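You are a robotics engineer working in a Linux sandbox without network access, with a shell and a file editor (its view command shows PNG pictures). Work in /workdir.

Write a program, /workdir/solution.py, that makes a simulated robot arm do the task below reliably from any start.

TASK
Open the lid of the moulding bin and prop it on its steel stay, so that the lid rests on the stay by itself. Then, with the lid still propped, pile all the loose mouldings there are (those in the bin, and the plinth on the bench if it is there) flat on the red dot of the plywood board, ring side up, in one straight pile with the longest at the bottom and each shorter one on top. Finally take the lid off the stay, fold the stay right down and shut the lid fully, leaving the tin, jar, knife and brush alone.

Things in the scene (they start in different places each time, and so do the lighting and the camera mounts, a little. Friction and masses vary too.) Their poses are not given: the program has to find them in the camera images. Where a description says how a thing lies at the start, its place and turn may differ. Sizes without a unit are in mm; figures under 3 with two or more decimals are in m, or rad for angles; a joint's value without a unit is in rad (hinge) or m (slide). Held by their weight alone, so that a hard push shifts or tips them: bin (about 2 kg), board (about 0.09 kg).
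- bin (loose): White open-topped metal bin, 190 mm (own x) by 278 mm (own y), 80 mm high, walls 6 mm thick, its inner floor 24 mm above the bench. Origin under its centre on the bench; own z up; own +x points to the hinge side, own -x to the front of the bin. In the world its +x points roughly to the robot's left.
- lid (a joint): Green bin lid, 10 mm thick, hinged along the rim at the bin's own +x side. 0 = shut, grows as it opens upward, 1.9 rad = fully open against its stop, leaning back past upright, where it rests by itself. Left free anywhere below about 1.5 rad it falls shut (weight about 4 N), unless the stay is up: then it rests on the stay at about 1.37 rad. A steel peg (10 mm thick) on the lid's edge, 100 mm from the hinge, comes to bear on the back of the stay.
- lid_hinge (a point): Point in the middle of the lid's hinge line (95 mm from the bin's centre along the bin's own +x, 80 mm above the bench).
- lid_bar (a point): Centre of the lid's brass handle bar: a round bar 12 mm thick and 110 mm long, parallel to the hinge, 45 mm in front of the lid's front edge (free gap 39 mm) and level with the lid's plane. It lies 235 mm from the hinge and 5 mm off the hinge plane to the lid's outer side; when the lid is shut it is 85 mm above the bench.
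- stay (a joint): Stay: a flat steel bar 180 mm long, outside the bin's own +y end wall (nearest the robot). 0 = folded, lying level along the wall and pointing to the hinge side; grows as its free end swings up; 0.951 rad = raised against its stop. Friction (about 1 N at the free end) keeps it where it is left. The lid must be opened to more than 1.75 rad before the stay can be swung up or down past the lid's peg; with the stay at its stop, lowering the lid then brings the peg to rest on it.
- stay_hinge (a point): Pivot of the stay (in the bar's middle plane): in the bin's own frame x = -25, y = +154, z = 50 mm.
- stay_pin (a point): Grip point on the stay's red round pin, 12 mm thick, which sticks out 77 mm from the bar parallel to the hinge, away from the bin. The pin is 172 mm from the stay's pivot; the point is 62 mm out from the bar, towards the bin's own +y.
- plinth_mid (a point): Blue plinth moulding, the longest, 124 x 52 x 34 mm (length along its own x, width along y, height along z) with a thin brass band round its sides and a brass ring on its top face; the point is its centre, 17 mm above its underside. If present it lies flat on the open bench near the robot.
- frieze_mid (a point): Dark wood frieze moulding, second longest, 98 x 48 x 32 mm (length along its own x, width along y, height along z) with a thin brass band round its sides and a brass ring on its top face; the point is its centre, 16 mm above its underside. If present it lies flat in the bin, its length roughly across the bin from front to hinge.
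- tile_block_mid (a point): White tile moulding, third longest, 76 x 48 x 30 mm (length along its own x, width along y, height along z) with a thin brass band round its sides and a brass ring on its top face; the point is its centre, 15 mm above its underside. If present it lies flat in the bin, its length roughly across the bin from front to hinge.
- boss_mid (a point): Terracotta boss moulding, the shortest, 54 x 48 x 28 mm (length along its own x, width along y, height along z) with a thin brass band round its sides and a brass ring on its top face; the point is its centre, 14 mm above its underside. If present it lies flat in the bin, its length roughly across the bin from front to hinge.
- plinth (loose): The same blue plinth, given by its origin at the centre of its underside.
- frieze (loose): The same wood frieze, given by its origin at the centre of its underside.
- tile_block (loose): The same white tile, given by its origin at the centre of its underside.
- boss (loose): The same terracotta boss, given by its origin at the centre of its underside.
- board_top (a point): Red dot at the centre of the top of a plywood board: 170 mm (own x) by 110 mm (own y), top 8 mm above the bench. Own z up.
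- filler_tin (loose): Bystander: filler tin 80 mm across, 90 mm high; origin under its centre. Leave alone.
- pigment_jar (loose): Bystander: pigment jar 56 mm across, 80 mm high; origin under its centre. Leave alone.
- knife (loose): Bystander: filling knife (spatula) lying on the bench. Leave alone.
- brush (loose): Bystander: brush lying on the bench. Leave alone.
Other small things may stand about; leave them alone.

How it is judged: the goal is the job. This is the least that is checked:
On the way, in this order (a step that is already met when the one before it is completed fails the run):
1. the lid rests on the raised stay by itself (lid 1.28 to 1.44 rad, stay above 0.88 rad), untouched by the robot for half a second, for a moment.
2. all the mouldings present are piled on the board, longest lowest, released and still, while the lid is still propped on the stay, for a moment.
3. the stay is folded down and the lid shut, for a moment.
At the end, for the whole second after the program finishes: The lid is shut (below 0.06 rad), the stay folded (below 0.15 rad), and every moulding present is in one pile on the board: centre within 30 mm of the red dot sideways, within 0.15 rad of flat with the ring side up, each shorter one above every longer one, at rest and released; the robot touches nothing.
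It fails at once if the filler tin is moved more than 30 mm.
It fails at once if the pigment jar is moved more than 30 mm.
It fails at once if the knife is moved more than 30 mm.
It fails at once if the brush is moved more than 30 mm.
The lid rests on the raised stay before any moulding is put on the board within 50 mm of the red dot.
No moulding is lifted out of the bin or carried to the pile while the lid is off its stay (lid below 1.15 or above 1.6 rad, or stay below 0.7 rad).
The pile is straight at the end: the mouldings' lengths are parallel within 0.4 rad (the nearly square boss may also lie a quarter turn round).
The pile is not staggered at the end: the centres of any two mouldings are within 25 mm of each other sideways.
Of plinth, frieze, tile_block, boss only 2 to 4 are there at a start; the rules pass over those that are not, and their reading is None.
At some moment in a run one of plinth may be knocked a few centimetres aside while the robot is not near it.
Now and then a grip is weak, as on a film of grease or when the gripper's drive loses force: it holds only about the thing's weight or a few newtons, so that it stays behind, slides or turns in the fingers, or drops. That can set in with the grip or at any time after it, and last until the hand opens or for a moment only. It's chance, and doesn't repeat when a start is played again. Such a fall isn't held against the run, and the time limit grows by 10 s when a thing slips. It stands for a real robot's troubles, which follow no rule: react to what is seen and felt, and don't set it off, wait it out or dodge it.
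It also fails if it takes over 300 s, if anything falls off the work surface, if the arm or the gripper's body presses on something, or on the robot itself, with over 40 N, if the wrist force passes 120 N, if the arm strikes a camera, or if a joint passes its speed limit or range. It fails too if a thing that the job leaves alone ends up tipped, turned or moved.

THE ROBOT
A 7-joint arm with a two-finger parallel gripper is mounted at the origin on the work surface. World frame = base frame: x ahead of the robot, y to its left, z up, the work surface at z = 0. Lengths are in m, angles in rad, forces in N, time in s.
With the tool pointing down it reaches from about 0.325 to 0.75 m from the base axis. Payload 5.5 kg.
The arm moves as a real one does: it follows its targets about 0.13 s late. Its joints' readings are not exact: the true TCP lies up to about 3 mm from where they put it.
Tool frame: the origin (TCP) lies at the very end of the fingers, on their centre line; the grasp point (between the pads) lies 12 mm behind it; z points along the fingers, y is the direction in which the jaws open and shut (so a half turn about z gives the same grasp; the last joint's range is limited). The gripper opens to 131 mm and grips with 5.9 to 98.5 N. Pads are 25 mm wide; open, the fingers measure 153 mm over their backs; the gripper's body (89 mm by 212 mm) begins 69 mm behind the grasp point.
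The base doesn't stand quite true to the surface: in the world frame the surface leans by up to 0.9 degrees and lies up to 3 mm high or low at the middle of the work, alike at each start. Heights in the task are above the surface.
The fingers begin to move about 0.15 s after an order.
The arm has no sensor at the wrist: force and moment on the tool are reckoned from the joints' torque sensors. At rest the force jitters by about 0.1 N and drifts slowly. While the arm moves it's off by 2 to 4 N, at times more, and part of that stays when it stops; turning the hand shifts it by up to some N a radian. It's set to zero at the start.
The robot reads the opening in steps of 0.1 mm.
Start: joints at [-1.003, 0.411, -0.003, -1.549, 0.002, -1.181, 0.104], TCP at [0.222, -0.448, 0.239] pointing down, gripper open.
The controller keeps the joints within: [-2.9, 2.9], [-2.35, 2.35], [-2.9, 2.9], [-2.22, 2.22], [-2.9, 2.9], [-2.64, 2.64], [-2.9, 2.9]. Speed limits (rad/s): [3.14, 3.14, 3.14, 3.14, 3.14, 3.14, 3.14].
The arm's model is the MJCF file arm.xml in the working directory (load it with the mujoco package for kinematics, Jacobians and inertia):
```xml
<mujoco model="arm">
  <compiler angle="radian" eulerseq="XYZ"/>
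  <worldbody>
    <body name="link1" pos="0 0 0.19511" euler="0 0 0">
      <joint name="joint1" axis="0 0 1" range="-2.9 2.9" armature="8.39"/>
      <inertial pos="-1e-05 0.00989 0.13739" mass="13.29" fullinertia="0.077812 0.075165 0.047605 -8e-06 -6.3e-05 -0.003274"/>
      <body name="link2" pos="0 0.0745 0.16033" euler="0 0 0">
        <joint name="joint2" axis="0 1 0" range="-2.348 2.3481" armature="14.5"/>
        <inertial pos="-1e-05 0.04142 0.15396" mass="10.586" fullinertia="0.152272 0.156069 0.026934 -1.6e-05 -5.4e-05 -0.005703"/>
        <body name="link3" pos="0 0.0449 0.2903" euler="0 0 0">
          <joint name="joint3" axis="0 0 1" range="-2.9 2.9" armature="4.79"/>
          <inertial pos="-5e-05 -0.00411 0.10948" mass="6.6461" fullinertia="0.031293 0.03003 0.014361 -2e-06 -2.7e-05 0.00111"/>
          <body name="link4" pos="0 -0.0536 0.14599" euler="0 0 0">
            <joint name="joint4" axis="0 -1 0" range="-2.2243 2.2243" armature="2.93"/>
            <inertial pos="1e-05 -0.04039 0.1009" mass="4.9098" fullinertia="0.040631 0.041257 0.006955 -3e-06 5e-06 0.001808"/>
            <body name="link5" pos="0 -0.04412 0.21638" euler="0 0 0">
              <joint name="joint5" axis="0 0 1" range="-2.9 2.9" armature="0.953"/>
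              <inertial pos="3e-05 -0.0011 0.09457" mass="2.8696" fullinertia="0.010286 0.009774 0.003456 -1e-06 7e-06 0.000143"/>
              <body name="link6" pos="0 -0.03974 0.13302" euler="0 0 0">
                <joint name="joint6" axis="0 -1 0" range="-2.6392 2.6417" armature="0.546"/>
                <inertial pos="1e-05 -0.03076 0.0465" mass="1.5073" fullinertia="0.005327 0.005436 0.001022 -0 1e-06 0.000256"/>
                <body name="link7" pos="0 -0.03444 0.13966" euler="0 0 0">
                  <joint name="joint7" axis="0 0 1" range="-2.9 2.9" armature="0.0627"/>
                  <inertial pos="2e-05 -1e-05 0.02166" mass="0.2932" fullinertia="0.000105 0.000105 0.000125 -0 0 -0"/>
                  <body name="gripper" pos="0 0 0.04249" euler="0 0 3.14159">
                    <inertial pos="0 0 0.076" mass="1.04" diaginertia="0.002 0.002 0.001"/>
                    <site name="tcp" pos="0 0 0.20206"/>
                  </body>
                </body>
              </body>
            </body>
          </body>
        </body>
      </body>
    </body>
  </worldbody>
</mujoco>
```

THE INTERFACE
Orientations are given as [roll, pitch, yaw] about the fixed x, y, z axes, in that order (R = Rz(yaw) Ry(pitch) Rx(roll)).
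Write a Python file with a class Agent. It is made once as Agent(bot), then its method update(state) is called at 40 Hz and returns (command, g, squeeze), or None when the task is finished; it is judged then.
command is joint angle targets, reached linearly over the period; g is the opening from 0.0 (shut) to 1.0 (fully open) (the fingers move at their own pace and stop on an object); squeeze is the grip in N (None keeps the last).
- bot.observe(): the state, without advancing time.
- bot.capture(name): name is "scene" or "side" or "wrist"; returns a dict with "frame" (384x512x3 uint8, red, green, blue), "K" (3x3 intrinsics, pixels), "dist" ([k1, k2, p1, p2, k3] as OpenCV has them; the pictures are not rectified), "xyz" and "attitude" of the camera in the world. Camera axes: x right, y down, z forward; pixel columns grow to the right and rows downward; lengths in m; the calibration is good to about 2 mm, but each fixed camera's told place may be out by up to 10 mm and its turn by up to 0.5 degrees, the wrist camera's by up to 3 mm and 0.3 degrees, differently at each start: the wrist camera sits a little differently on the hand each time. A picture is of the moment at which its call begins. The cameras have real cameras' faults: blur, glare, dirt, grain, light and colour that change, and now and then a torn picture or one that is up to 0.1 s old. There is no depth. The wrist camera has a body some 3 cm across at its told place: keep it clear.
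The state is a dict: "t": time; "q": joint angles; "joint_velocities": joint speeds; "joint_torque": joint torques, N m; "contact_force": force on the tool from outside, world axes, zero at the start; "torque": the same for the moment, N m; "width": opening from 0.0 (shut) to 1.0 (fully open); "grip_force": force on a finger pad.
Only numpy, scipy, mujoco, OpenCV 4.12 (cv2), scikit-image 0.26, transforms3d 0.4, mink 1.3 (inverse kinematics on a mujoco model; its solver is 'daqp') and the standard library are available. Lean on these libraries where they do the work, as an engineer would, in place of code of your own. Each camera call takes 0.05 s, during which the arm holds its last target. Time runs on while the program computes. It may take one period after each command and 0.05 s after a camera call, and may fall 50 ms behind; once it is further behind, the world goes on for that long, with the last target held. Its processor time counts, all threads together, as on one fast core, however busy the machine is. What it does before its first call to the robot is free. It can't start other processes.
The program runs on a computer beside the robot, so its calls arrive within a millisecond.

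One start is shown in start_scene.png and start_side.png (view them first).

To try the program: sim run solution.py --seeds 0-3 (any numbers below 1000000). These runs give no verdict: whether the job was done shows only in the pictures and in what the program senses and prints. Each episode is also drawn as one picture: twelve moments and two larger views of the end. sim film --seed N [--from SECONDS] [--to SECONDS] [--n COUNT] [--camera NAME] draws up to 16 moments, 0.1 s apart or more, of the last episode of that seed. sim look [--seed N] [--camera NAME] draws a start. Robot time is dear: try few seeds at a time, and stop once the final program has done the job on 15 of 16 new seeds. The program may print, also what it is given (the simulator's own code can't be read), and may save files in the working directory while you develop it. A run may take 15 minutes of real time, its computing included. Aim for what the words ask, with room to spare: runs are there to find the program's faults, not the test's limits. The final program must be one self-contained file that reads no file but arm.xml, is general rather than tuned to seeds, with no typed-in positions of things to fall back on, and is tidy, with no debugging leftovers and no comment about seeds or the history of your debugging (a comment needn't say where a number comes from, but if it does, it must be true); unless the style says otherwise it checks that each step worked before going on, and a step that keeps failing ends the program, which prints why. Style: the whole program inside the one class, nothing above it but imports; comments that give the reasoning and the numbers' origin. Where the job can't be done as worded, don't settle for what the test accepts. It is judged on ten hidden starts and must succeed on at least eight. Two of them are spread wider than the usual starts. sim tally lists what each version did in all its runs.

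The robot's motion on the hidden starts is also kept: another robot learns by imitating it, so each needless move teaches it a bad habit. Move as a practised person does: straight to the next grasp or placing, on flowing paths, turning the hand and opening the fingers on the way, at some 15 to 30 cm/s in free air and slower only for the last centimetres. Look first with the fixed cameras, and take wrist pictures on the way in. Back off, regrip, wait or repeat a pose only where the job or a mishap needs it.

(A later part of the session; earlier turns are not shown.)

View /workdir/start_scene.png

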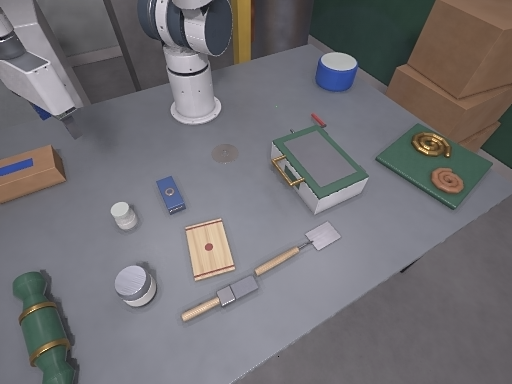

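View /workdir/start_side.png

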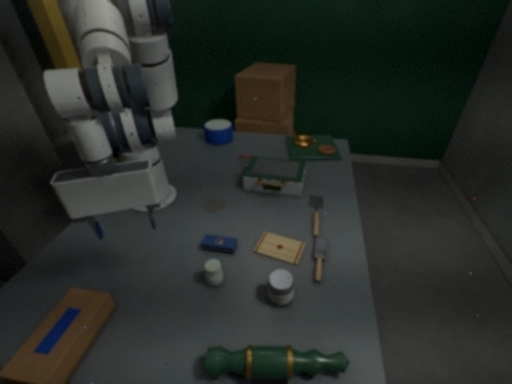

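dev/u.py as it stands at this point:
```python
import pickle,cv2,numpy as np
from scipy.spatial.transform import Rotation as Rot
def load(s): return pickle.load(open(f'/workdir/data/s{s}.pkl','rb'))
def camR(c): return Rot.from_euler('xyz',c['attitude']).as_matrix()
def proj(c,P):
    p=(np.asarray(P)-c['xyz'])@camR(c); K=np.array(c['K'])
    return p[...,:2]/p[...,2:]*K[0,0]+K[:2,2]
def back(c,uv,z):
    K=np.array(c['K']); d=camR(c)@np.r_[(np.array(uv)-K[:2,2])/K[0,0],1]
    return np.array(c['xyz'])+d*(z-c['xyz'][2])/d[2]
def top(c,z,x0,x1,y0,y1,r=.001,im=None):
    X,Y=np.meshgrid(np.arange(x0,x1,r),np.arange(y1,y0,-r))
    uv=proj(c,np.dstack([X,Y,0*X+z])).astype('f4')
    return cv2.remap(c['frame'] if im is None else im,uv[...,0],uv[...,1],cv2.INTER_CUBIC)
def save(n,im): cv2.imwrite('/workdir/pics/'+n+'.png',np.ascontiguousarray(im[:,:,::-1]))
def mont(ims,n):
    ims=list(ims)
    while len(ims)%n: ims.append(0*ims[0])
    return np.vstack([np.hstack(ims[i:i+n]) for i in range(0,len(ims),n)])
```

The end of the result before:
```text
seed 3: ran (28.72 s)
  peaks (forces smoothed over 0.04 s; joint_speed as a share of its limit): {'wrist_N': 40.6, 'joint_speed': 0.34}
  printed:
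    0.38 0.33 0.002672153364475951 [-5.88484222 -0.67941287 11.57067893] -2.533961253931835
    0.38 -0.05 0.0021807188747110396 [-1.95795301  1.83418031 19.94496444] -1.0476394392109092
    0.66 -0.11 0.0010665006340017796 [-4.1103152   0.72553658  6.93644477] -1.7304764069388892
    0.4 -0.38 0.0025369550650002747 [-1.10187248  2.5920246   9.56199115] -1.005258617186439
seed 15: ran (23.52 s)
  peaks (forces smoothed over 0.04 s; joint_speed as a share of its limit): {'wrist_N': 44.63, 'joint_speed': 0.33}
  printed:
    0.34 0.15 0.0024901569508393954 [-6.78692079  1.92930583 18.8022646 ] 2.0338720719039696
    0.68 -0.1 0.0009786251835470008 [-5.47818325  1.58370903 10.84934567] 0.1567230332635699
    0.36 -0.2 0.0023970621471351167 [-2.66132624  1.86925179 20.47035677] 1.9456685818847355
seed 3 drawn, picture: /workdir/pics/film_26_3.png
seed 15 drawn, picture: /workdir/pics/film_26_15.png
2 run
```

```bash
cd /workdir/dev; python - <<'E'
from u import *
np.set_printoptions(precision=4,suppress=True,linewidth=150)
ims=[]
for k in [3,15]:
    log,pics=pickle.load(open(f'../data/r_e1_{k}.pkl','rb'))
    ims+=[p['frame'] for p in pics if p['name']=='wrist']+[pics[-3]['frame']]
save('z',mont(ims,3))
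t=np.array([l['t'] for l in log]); c=np.array([l['cmd'] for l in log]); h=np.array([l['hand'] for l in log]); f=np.array([l['contact_force'] for l in log]); w=np.array([l['width'] for l in log])
print(np.unique(np.round(np.diff(t),3),return_counts=True))
for i in range(0,130,3): print(round(t[i],3),c[i,:3],h[i,:3],f[i].round(1),round(w[i]*131,1))
i0=np.argmax(f[:,2])
for i in range(i0-25,i0+15): print(round(t[i],3),c[i,2].round(4),h[i,2].round(4),f[i].round(1))
E
```

View /workdir/pics/z.png

View /workdir/pics/film_26_3.png

```text
(array([0.025, 0.075, 0.175]), array([866,   5,   1]))
0.0 [ 0.2228 -0.4475  0.2503] [ 0.2228 -0.4476  0.2503] [0. 0. 0.] 131.0
0.125 [ 0.2234 -0.4466  0.2503] [ 0.2228 -0.4476  0.2503] [ 0.1 -0.  -0.3] 131.0
0.2 [ 0.2263 -0.4423  0.2505] [ 0.2228 -0.4476  0.2506] [ 0.6  0.4 -0.7] 131.0
0.275 [ 0.2327 -0.4328  0.2508] [ 0.223  -0.4476  0.2515] [-0.8 -0.9  0.2] 121.6
0.35 [ 0.2419 -0.419   0.2514] [ 0.2257 -0.4429  0.2518] [-1.3 -1.4  0.4] 105.5
0.425 [ 0.2522 -0.4036  0.2519] [ 0.2326 -0.432   0.2514] [-2.  -0.9  0.4] 88.3
0.5 [ 0.2625 -0.388   0.2525] [ 0.2426 -0.4181  0.2522] [-1.5 -0.9  0.3] 70.7
0.575 [ 0.2729 -0.3725  0.2531] [ 0.2532 -0.4031  0.2532] [-1.4 -0.7  1.4] 53.2
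0.65 [ 0.2833 -0.357   0.2537] [ 0.2639 -0.3876  0.2541] [-1.7  0.5  2.9] 42.3
0.725 [ 0.2937 -0.3414  0.2543] [ 0.2744 -0.3721  0.2549] [-2.1 -0.7  0.4] 39.9
0.8 [ 0.304  -0.3259  0.2549] [ 0.2848 -0.3565  0.2555] [-2.   0.5  1.4] 39.4
0.875 [ 0.3144 -0.3104  0.2555] [ 0.2953 -0.3409  0.2562] [-1.5 -1.3  1.9] 39.3
0.95 [ 0.3248 -0.2948  0.2561] [ 0.3057 -0.3254  0.2568] [-1.5  0.4  1.3] 39.3
1.025 [ 0.3351 -0.2793  0.2567] [ 0.316  -0.3098  0.2575] [-1.7 -0.1  0.7] 39.3
1.1 [ 0.3455 -0.2638  0.2573] [ 0.3264 -0.2942  0.2581] [-1.2 -0.3  1.2] 39.3
1.175 [ 0.3559 -0.2482  0.2579] [ 0.3368 -0.2787  0.2587] [-1.1 -0.6  0.9] 39.3
1.25 [ 0.3662 -0.2327  0.2585] [ 0.3473 -0.2632  0.2594] [-1.2  0.9  0.1] 39.3
1.325 [ 0.3766 -0.2172  0.2591] [ 0.3581 -0.2478  0.26  ] [-2.4 -0.4 -0.4] 39.3
1.4 [ 0.387  -0.2016  0.2597] [ 0.3685 -0.2322  0.2603] [-2.5 -1.   2.3] 39.3
1.475 [ 0.3974 -0.1861  0.2603] [ 0.3778 -0.2161  0.2601] [-2.  -1.5  2.6] 39.3
1.55 [ 0.4077 -0.1706  0.2609] [ 0.3873 -0.2002  0.2615] [-2.3  0.3 -0.2] 39.3
1.625 [ 0.4181 -0.155   0.2615] [ 0.3983 -0.1849  0.2637] [-2.5  0.2  1.9] 39.3
1.7 [ 0.4285 -0.1395  0.2621] [ 0.4087 -0.1693  0.2645] [-2.3 -0.5  2.4] 39.3
1.775 [ 0.4388 -0.124   0.2627] [ 0.419  -0.1538  0.2651] [-3.1  0.5  1.4] 39.3
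1.85 [ 0.4492 -0.1084  0.2633] [ 0.4293 -0.1382  0.2657] [-3.1 -0.8  1.1] 39.3
1.925 [ 0.4596 -0.0929  0.2639] [ 0.4396 -0.1226  0.2663] [-4.5 -1.3  1.9] 39.3
2.0 [ 0.4699 -0.0774  0.2645] [ 0.4499 -0.1071  0.2669] [-3.4  0.9  2.3] 39.3
2.075 [ 0.4803 -0.0618  0.2651] [ 0.4603 -0.0915  0.2675] [-2.4  0.7  1.4] 39.3
2.15 [ 0.4907 -0.0463  0.2657] [ 0.4706 -0.0759  0.2681] [-4.2  0.7  3.4] 39.3
2.225 [ 0.5011 -0.0308  0.2663] [ 0.4809 -0.0603  0.2687] [-3.1 -1.3  2.5] 39.3
2.3 [ 0.5114 -0.0153  0.2669] [ 0.4913 -0.0448  0.2693] [-5.2 -1.3  1.8] 39.3
2.375 [0.5218 0.0003 0.2675] [ 0.5016 -0.0292  0.2698] [-2.8  1.3  0.2] 39.3
2.45 [0.5322 0.0158 0.2681] [ 0.5119 -0.0136  0.2704] [-3.4 -2.2  2.2] 39.3
2.525 [0.5425 0.0313 0.2687] [0.5223 0.002  0.271 ] [-3.1 -1.8  0.6] 39.3
2.65 [0.5523 0.0459 0.2693] [0.5365 0.0252 0.2708] [-2.7  0.6 -0.3] 39.3
2.725 [0.5598 0.0571 0.2697] [0.5435 0.0342 0.272 ] [-4.9 -1.6  3.5] 39.3
2.8 [0.5638 0.0631 0.2699] [0.5523 0.0481 0.2725] [-3.4 -0.6  1.9] 39.3
2.875 [0.5649 0.0649 0.27  ] [0.559  0.0584 0.2723] [-2.7  1.   1.9] 39.3
2.95 [0.565 0.065 0.27 ] [0.5624 0.0645 0.2717] [-3.2  1.   1.6] 39.3
3.025 [0.565 0.065 0.27 ] [0.5638 0.0658 0.2712] [-3.  -0.7  2.6] 39.3
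3.1 [0.565 0.065 0.27 ] [0.5643 0.0652 0.2711] [-2.6 -1.1  1.2] 39.3
3.175 [0.565 0.065 0.27 ] [0.5646 0.0654 0.271 ] [-2.6 -0.6  1. ] 39.3
3.25 [0.565 0.065 0.27 ] [0.5648 0.0653 0.2708] [-2.7 -0.2  0.5] 39.3
3.375 [0.565  0.065  0.2693] [0.5649 0.0653 0.2703] [-2.8 -0.2  0.4] 39.3
9.925 0.0171 0.0186 [-3.7  0.7  2. ]
9.95 0.0169 0.0183 [-3.7  0.1  2.3]
9.975 0.0166 0.0181 [-3.5 -0.1  2.4]
10.0 0.0164 0.0178 [-3.2  0.2  2.9]
10.025 0.0161 0.0176 [-3.5  0.5  2.9]
10.05 0.0159 0.0173 [-3.9  0.3  3.4]
10.075 0.0156 0.0171 [-3.5  1.2  3.5]
10.1 0.0154 0.0168 [-3.5  0.9  3.7]
10.125 0.0151 0.0166 [-3.8  1.2  3.4]
10.15 0.0149 0.0163 [-4.1  1.4  3.5]
10.175 0.0146 0.0161 [-3.8  1.9  3.5]
10.2 0.0144 0.0158 [-2.8  2.5  3.5]
10.225 0.0141 0.0156 [-3.2  2.   3.8]
10.25 0.0139 0.0153 [-2.7  1.8  4. ]
10.275 0.0136 0.0151 [-3.2  1.5  3.6]
10.3 0.0134 0.0148 [-3.7  1.3  3.2]
10.325 0.0131 0.0146 [-3.5  0.9  3.4]
10.35 0.0129 0.0145 [-6.8  1.9 18.8]
10.375 0.0128 0.0145 [-6.6  3.2 25.4]
10.4 0.0129 0.0144 [-8.3  2.  30. ]
10.425 0.0133 0.0144 [-10.4   3.5  39.2]
10.45 0.0142 0.0144 [-11.    4.2  44.6]
10.475 0.0157 0.0144 [-11.2   3.6  46.8]
10.5 0.0178 0.0144 [-11.5   3.9  45.7]
10.525 0.0208 0.0144 [-11.7   4.2  46.6]
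10.55 0.0244 0.0144 [-11.6   4.   47. ]
10.575 0.0288 0.0144 [-8.4  3.2 36.1]
10.6 0.0337 0.0146 [0.1 1.8 4.9]
10.625 0.0391 0.015 [-2.4  1.5 -1.3]
10.65 0.0449 0.0165 [-4.  -0.7 -2.4]
10.675 0.0509 0.0191 [-3.7 -1.5 -1.2]
10.7 0.0569 0.0226 [-1.9 -1.1 -1.5]
10.725 0.063 0.0266 [-2.2  1.1 -0.2]
10.75 0.0691 0.0311 [-3.9 -0.1 -0.9]
10.775 0.0752 0.0363 [-5.1  1.4 -0.4]
10.8 0.0813 0.042 [-4.4  0.6 -0.1]
10.825 0.0874 0.0479 [-3.2  0.2 -0.3]
10.85 0.0934 0.0539 [-2.5 -0.5  0.3]
10.875 0.0995 0.0599 [-3.9  0.5  0.9]
10.9 0.1056 0.0661 [-4.3  0.1  0.6]
```

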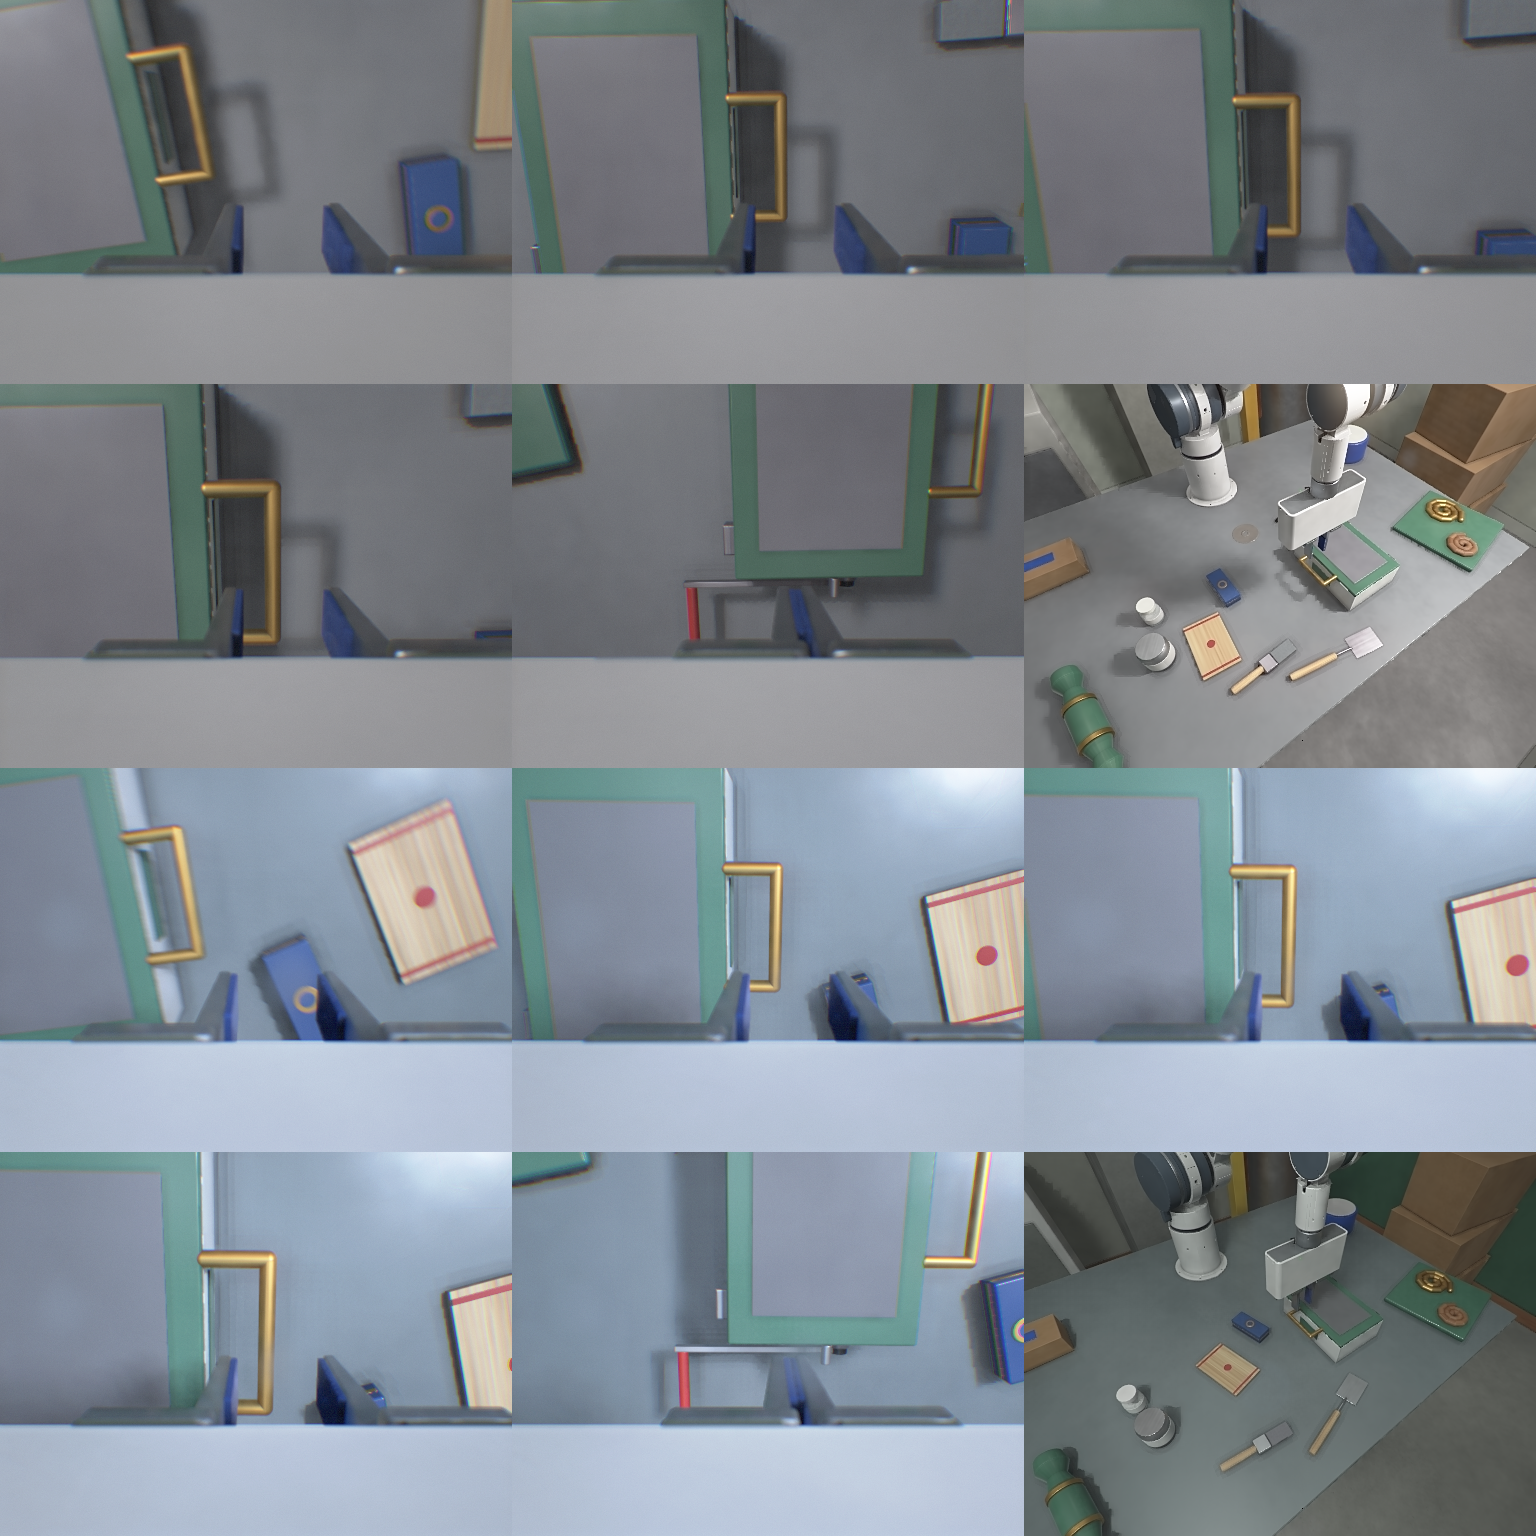

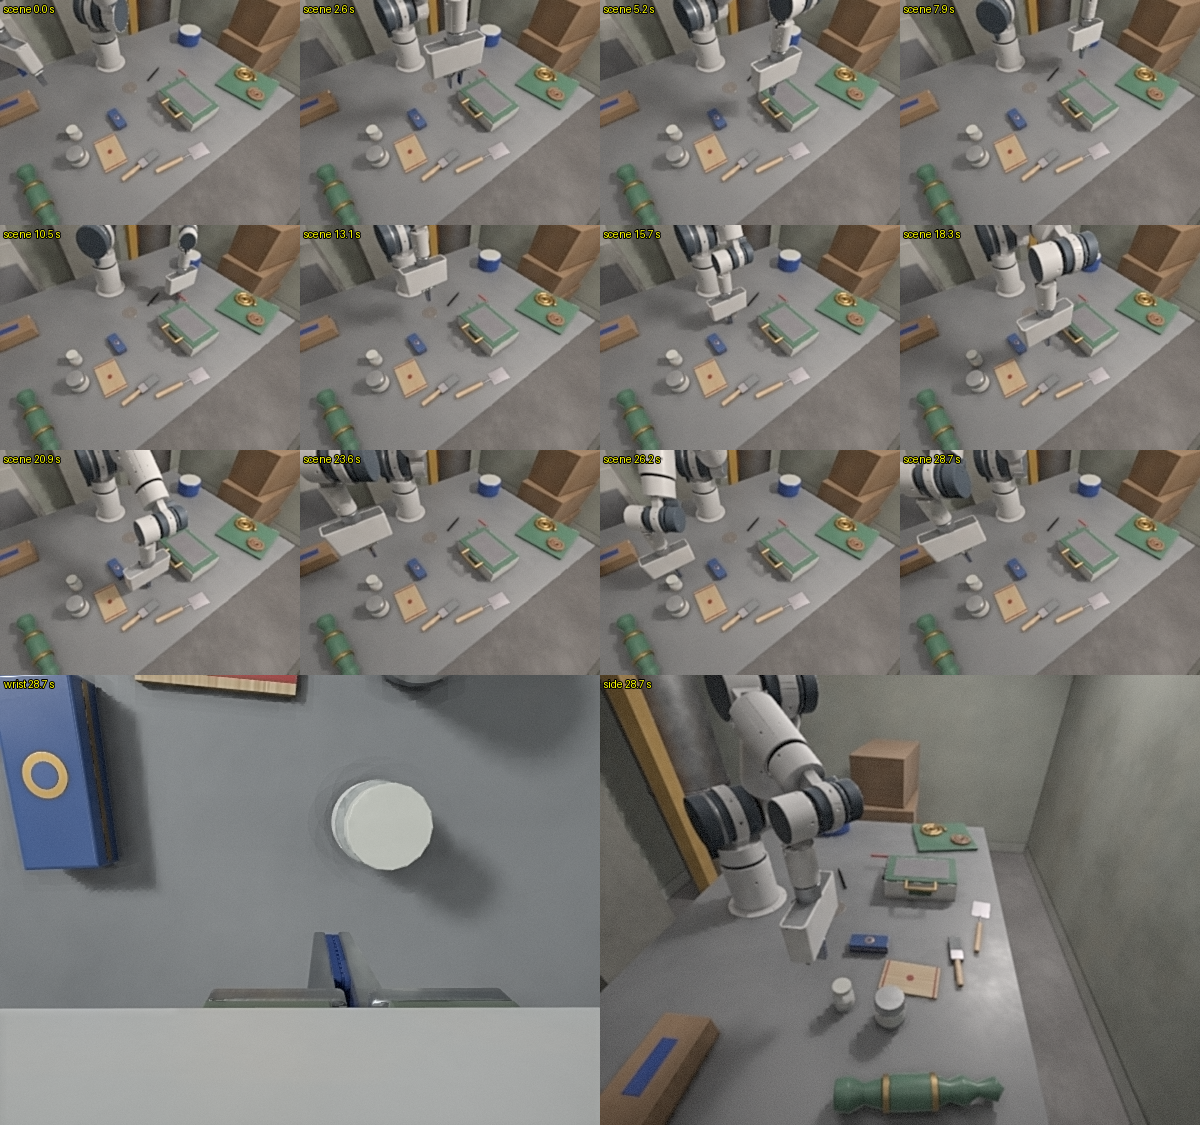

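```bash
cd /workdir/dev; python - <<'E'
from u import *
def grid(im,step):
    im=im.copy()
    im[::step,::3]=255; im[::3,::step]=255
    return im
ims=[]
log,pics=pickle.load(open(f'../data/r_e1_15.pkl','rb'))
W=[p for p in pics if p['name']=='wrist']
ims.append(grid(top(W[1],.092,.40,.75,0,.35,.0004)[:875,:875],125))
ims.append(grid(top(W[4],.092,.40,.75,0,.35,.0004)[:875,:875],125))
ims.append(grid(top(W[0],.010,.40,.75,-.3,.05,.0004)[:875,:875],125))
ims.append(grid(top(W[0],.036,.30,.65,-.2,.15,.0004)[:875,:875],125))
save('z',mont(ims,2))
E
```

View /workdir/pics/z.png

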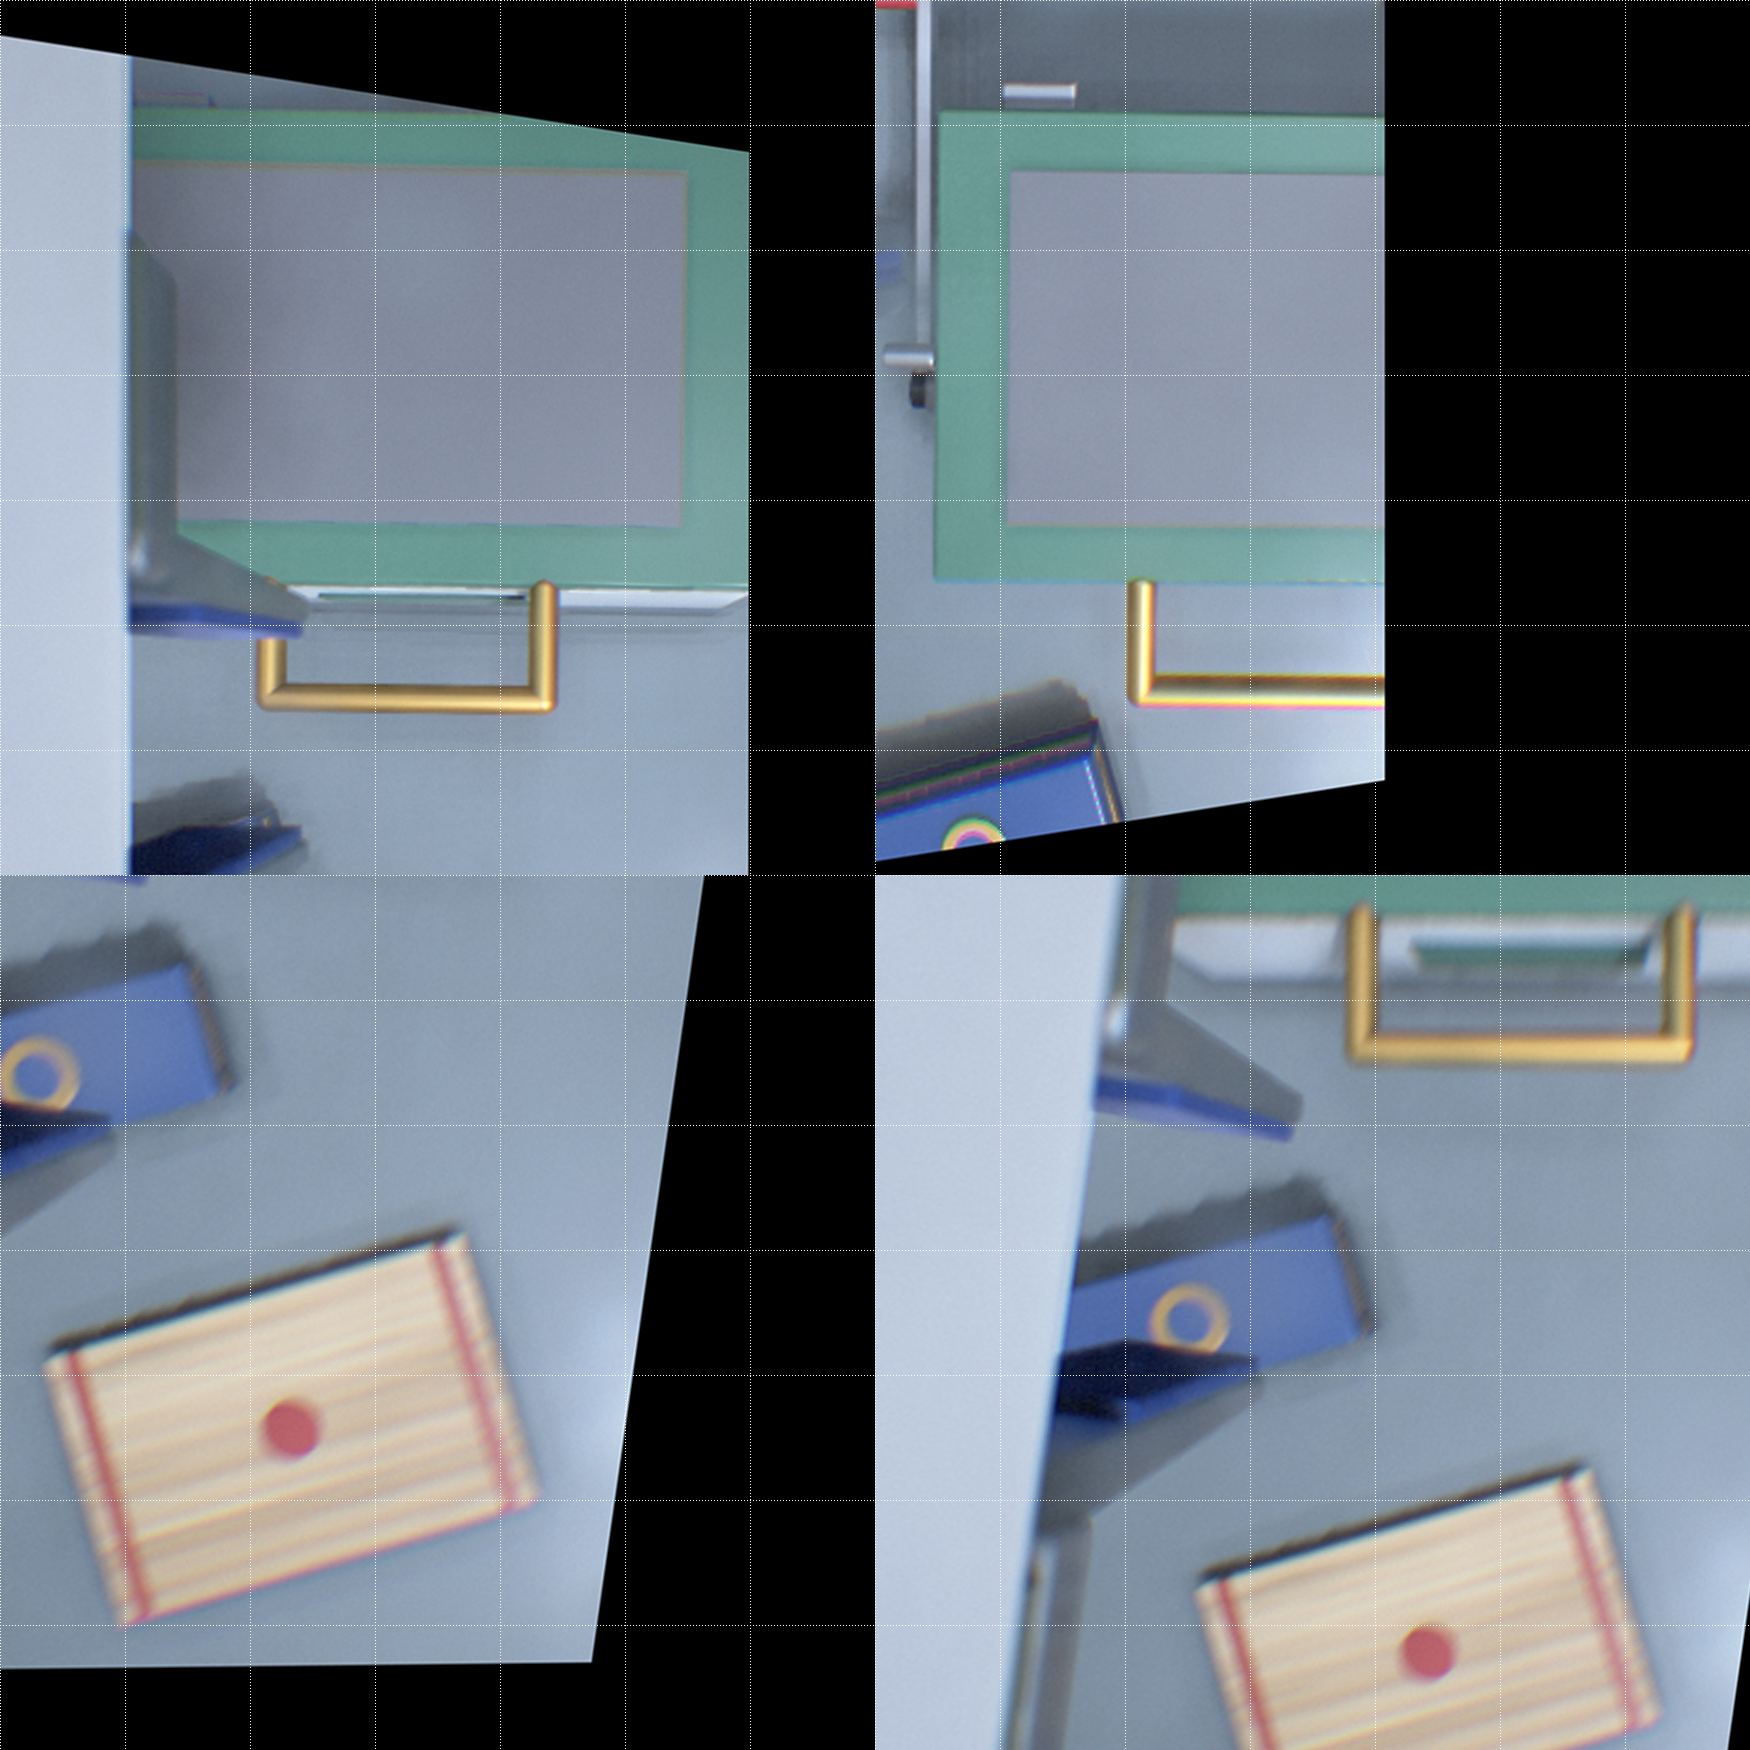

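```bash
cd /workdir/dev; cat > vis.py <<'E'
class Vis:
    def paint(s,shapes,size,res):
        n=np.round(np.array(size)/res).astype(int); k=3
        X,Y=np.meshgrid(*[((np.arange(m*k)+.5)/k-m/2)*res for m in n])
        T=np.zeros(X.shape+(3,),'f4')
        for sh,col in shapes:
            T[np.hypot(X,Y)<sh if np.isscalar(sh) else (X>sh[0])&(X<sh[1])&(Y>sh[2])&(Y<sh[3])]=col
        return s.edges(cv2.resize(T,tuple(n),interpolation=cv2.INTER_AREA))
    def edges(s,im,eps=1.0):
        im=cv2.GaussianBlur(im,(0,0),.9)
        G=np.dstack([cv2.Sobel(im,-1,1,0,scale=1/8),cv2.Sobel(im,-1,0,1,scale=1/8)])[...,[1,2,4,5]]
        return np.ascontiguousarray(G/np.sqrt((G*G).sum(2,keepdims=True)+eps**2))
    def search(s,c,T,res,z,ctr,half,yaws):
        lab=cv2.cvtColor(c['frame'].astype('f4')/255,cv2.COLOR_RGB2Lab)
        R=Rotation.from_euler('xyz',c['attitude']).as_matrix()
        n=int(half/res); h,w=T.shape[:2]; out=[]
        for a in yaws:
            ex=np.array([np.cos(a),np.sin(a),0])*res; ey=np.array([-np.sin(a),np.cos(a),0])*res
            o=np.r_[ctr,z]-ex*(n+(w-1)/2)-ey*(n+(h-1)/2)
            H=np.array(c['K'])@R.T@np.c_[ex,ey,o-c['xyz']]
            im=cv2.warpPerspective(lab,H,(w+2*n,h+2*n),flags=cv2.INTER_LINEAR|cv2.WARP_INVERSE_MAP,borderMode=cv2.BORDER_REPLICATE)
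            r=cv2.matchTemplate(s.edges(im),T,cv2.TM_CCORR)/(T*T).sum(); _,v,_,l=cv2.minMaxLoc(r)
            d=np.zeros(2)
            if 0<min(l) and max(l)<2*n:
                for i,p in enumerate([r[l[1],l[0]-1:l[0]+2],r[l[1]-1:l[1]+2,l[0]]]): d[i]=.5*(p[0]-p[2])/(p[0]-2*p[1]+p[2]-1e-9)
            out.append((v,*(np.r_[ctr,z]+ex*(l[0]+d[0]-n)+ey*(l[1]+d[1]-n))[:2],a))
        out=np.array(out); i=out[:,0].argmax(); b=out[i].copy()
        if 0<i<len(out)-1:
            p=out[i-1:i+2,0]; b[3]+=.5*(p[0]-p[2])/(p[0]-2*p[1]+p[2])*(yaws[1]-yaws[0])
        return b
    G=(0,-20,6);Y=(0,6,40)
    LID=[((-.095,.094,-.139,.139),G),((-.0715,.0705,-.1105,.1105),0),((-.146,-.134,-.06,.06),Y),((-.14,-.093,-.0605,-.0495),Y),((-.14,-.093,.0495,.0605),Y)]
    BOARD=[((-.085,.085,-.055,.055),(10,5,25)),(.0115,(-5,40,20)),((.0735,.0785,-.055,.055),(-5,35,20)),((-.0785,-.0735,-.055,.055),(-5,35,20))]
    PL=[((-.062,.062,-.026,.026),(-5,8,-32)),(.015,(0,5,30)),(.009,(-5,8,-32))]
E
cat > c2.py <<'E'
from u import *
from scipy.spatial.transform import Rotation
import time
exec(open('vis.py').read())
cv2.setNumThreads(1)
v=Vis(); res=.005
np.set_printoptions(precision=3,suppress=True)
Tb=v.paint(v.LID,(.32,.31),res);Td=v.paint(v.BOARD,(.2,.14),res);Tp=v.paint(v.PL,(.15,.08),.004)
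for s in range(24):
    c=load(s)['scene'][0]
    t=time.time()
    b=v.search(c,Tb,res,.09,(.58,.2),.25,np.pi/2+np.arange(-.6,.61,.06)); t1=time.time()-t
    d=v.search(c,Td,res,.008,(.55,-.1),.3,np.arange(-1.57,1.57,.15))
    p=v.search(c,Tp,.004,.034,(.5,-.1),.3,np.arange(-1.57,1.57,.15))
    print(s,np.array(b)-[0,0,0,np.pi/2],np.array(d),np.array(p),round(t1,2),round(time.time()-t,2))
np.set_printoptions(precision=4,suppress=True)
Tf=v.paint(v.LID,(.32,.31),.002)
for k,g in [(3,(.635,.175)),(15,(.565,.205))]:
    log,pics=pickle.load(open(f'../data/r_e1_{k}.pkl','rb'))
    for p in pics:
        if p['name']=='wrist':
            t=time.time();print(k,p['note'],v.search(p,Tf,.002,.091,g,.03,np.pi/2+np.arange(-.06,.061,.02))-[0,0,0,np.pi/2],time.time()-t)
E
python c2.py
```

```text
0 [0.716 0.585 0.089 0.033] [ 0.969  0.652 -0.135  0.388] [ 0.453  0.646 -0.056  0.386] 0.19 0.38
1 [0.89  0.584 0.145 0.077] [ 0.872  0.553 -0.087 -0.085] [ 0.9    0.549 -0.215 -0.325] 0.11 0.32
2 [ 0.932  0.63   0.113 -0.126] [ 1.012  0.557 -0.259 -0.535] [ 0.247  0.532 -0.331 -0.541] 0.1 0.3
3 [0.973 0.634 0.174 0.024] [ 1.014  0.631 -0.313 -0.083] [ 0.952  0.488 -0.197  0.061] 0.1 0.3
4 [ 0.887  0.556  0.24  -0.034] [ 0.933  0.564 -0.252 -0.278] [ 0.866  0.427 -0.098 -0.052] 0.11 0.3
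5 [ 0.834  0.622  0.112 -0.065] [ 0.952  0.635 -0.181 -0.152] [ 0.314  0.479 -0.014 -0.664] 0.1 0.31
6 [0.936 0.605 0.251 0.168] [ 0.961  0.675 -0.253 -0.186] [ 0.723  0.541 -0.133  0.301] 0.1 0.31
7 [0.823 0.562 0.287 0.145] [ 0.919  0.573 -0.302 -0.419] [ 0.875  0.437 -0.226 -0.304] 0.1 0.3
8 [0.955 0.594 0.135 0.047] [ 1.01   0.627 -0.103  0.361] [ 0.943  0.513 -0.219 -0.542] 0.1 0.3
9 [0.636 0.607 0.166 0.078] [ 0.983  0.651 -0.116  0.194] [ 0.953  0.499 -0.214 -0.382] 0.11 0.33
10 [0.9   0.603 0.265 0.103] [ 0.964  0.51  -0.331 -0.48 ] [ 0.847  0.433 -0.043  0.318] 0.12 0.33
11 [0.875 0.548 0.181 0.011] [ 0.982  0.641 -0.053  0.043] [ 0.919  0.409 -0.081 -0.025] 0.11 0.33
12 [ 0.932  0.639  0.208 -0.05 ] [ 1.011  0.626 -0.232 -0.051] [ 0.876  0.53  -0.084  0.147] 0.11 0.32
13 [0.905 0.582 0.276 0.123] [ 0.968  0.595 -0.139  0.177] [ 0.94   0.435 -0.117 -0.064] 0.11 0.32
14 [0.924 0.675 0.091 0.08 ] [ 0.992  0.671 -0.147  0.354] [ 0.951  0.492 -0.2   -0.283] 0.11 0.32
15 [ 0.925  0.564  0.206 -0.012] [ 0.975  0.517 -0.176  0.268] [ 0.858  0.429 -0.034  0.258] 0.11 0.32
16 [ 0.908  0.573  0.16  -0.082] [ 0.94   0.619 -0.366 -0.386] [ 0.266  0.475  0.159 -0.103] 0.11 0.33
17 [ 0.616  0.6    0.116 -0.2  ] [ 0.974  0.686 -0.213  0.195] [ 0.915  0.491 -0.296 -0.011] 0.11 0.34
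18 [0.944 0.579 0.225 0.037] [ 0.897  0.708 -0.157  0.121] [ 0.689  0.513 -0.177  0.191] 0.11 0.33
19 [ 0.959  0.638  0.174 -0.113] [ 0.998  0.604 -0.249 -0.228] [ 0.335  0.738 -0.254  0.807] 0.11 0.33
20 [ 0.902  0.642  0.056 -0.257] [ 0.93   0.596 -0.22   0.285] [ 0.911  0.388 -0.182 -0.37 ] 0.11 0.32
21 [0.776 0.584 0.283 0.054] [ 0.814  0.651 -0.112  0.432] [ 0.752  0.413 -0.141  0.331] 0.11 0.33
22 [0.931 0.61  0.169 0.04 ] [ 1.008  0.603 -0.194 -0.042] [ 0.283  0.488  0.196 -1.57 ] 0.11 0.33
23 [0.94  0.563 0.211 0.186] [ 0.96   0.618 -0.23  -0.158] [ 0.897  0.485 -0.068  0.118] 0.11 0.32
3 fast [0.5006 0.6333 0.1776 0.0182] 0.0456390380859375
3  [0.5985 0.6329 0.1773 0.0166] 0.044655561447143555
3 moving [0.4705 0.6322 0.177  0.0216] 0.042844533920288086
3  [0.3945 0.6321 0.1767 0.0192] 0.04306960105895996
3  [0.6613 0.6316 0.1772 0.0176] 0.04341483116149902
15 fast [ 0.52    0.5658  0.2114 -0.0117] 0.04350757598876953
15  [ 0.5697  0.5652  0.2115 -0.0201] 0.04187607765197754
15 moving [ 0.4489  0.5649  0.2109 -0.0121] 0.04108166694641113
15  [ 0.3846  0.565   0.2103 -0.0119] 0.04101276397705078
15  [ 0.637   0.5629  0.2112 -0.0064] 0.04199409484863281
```

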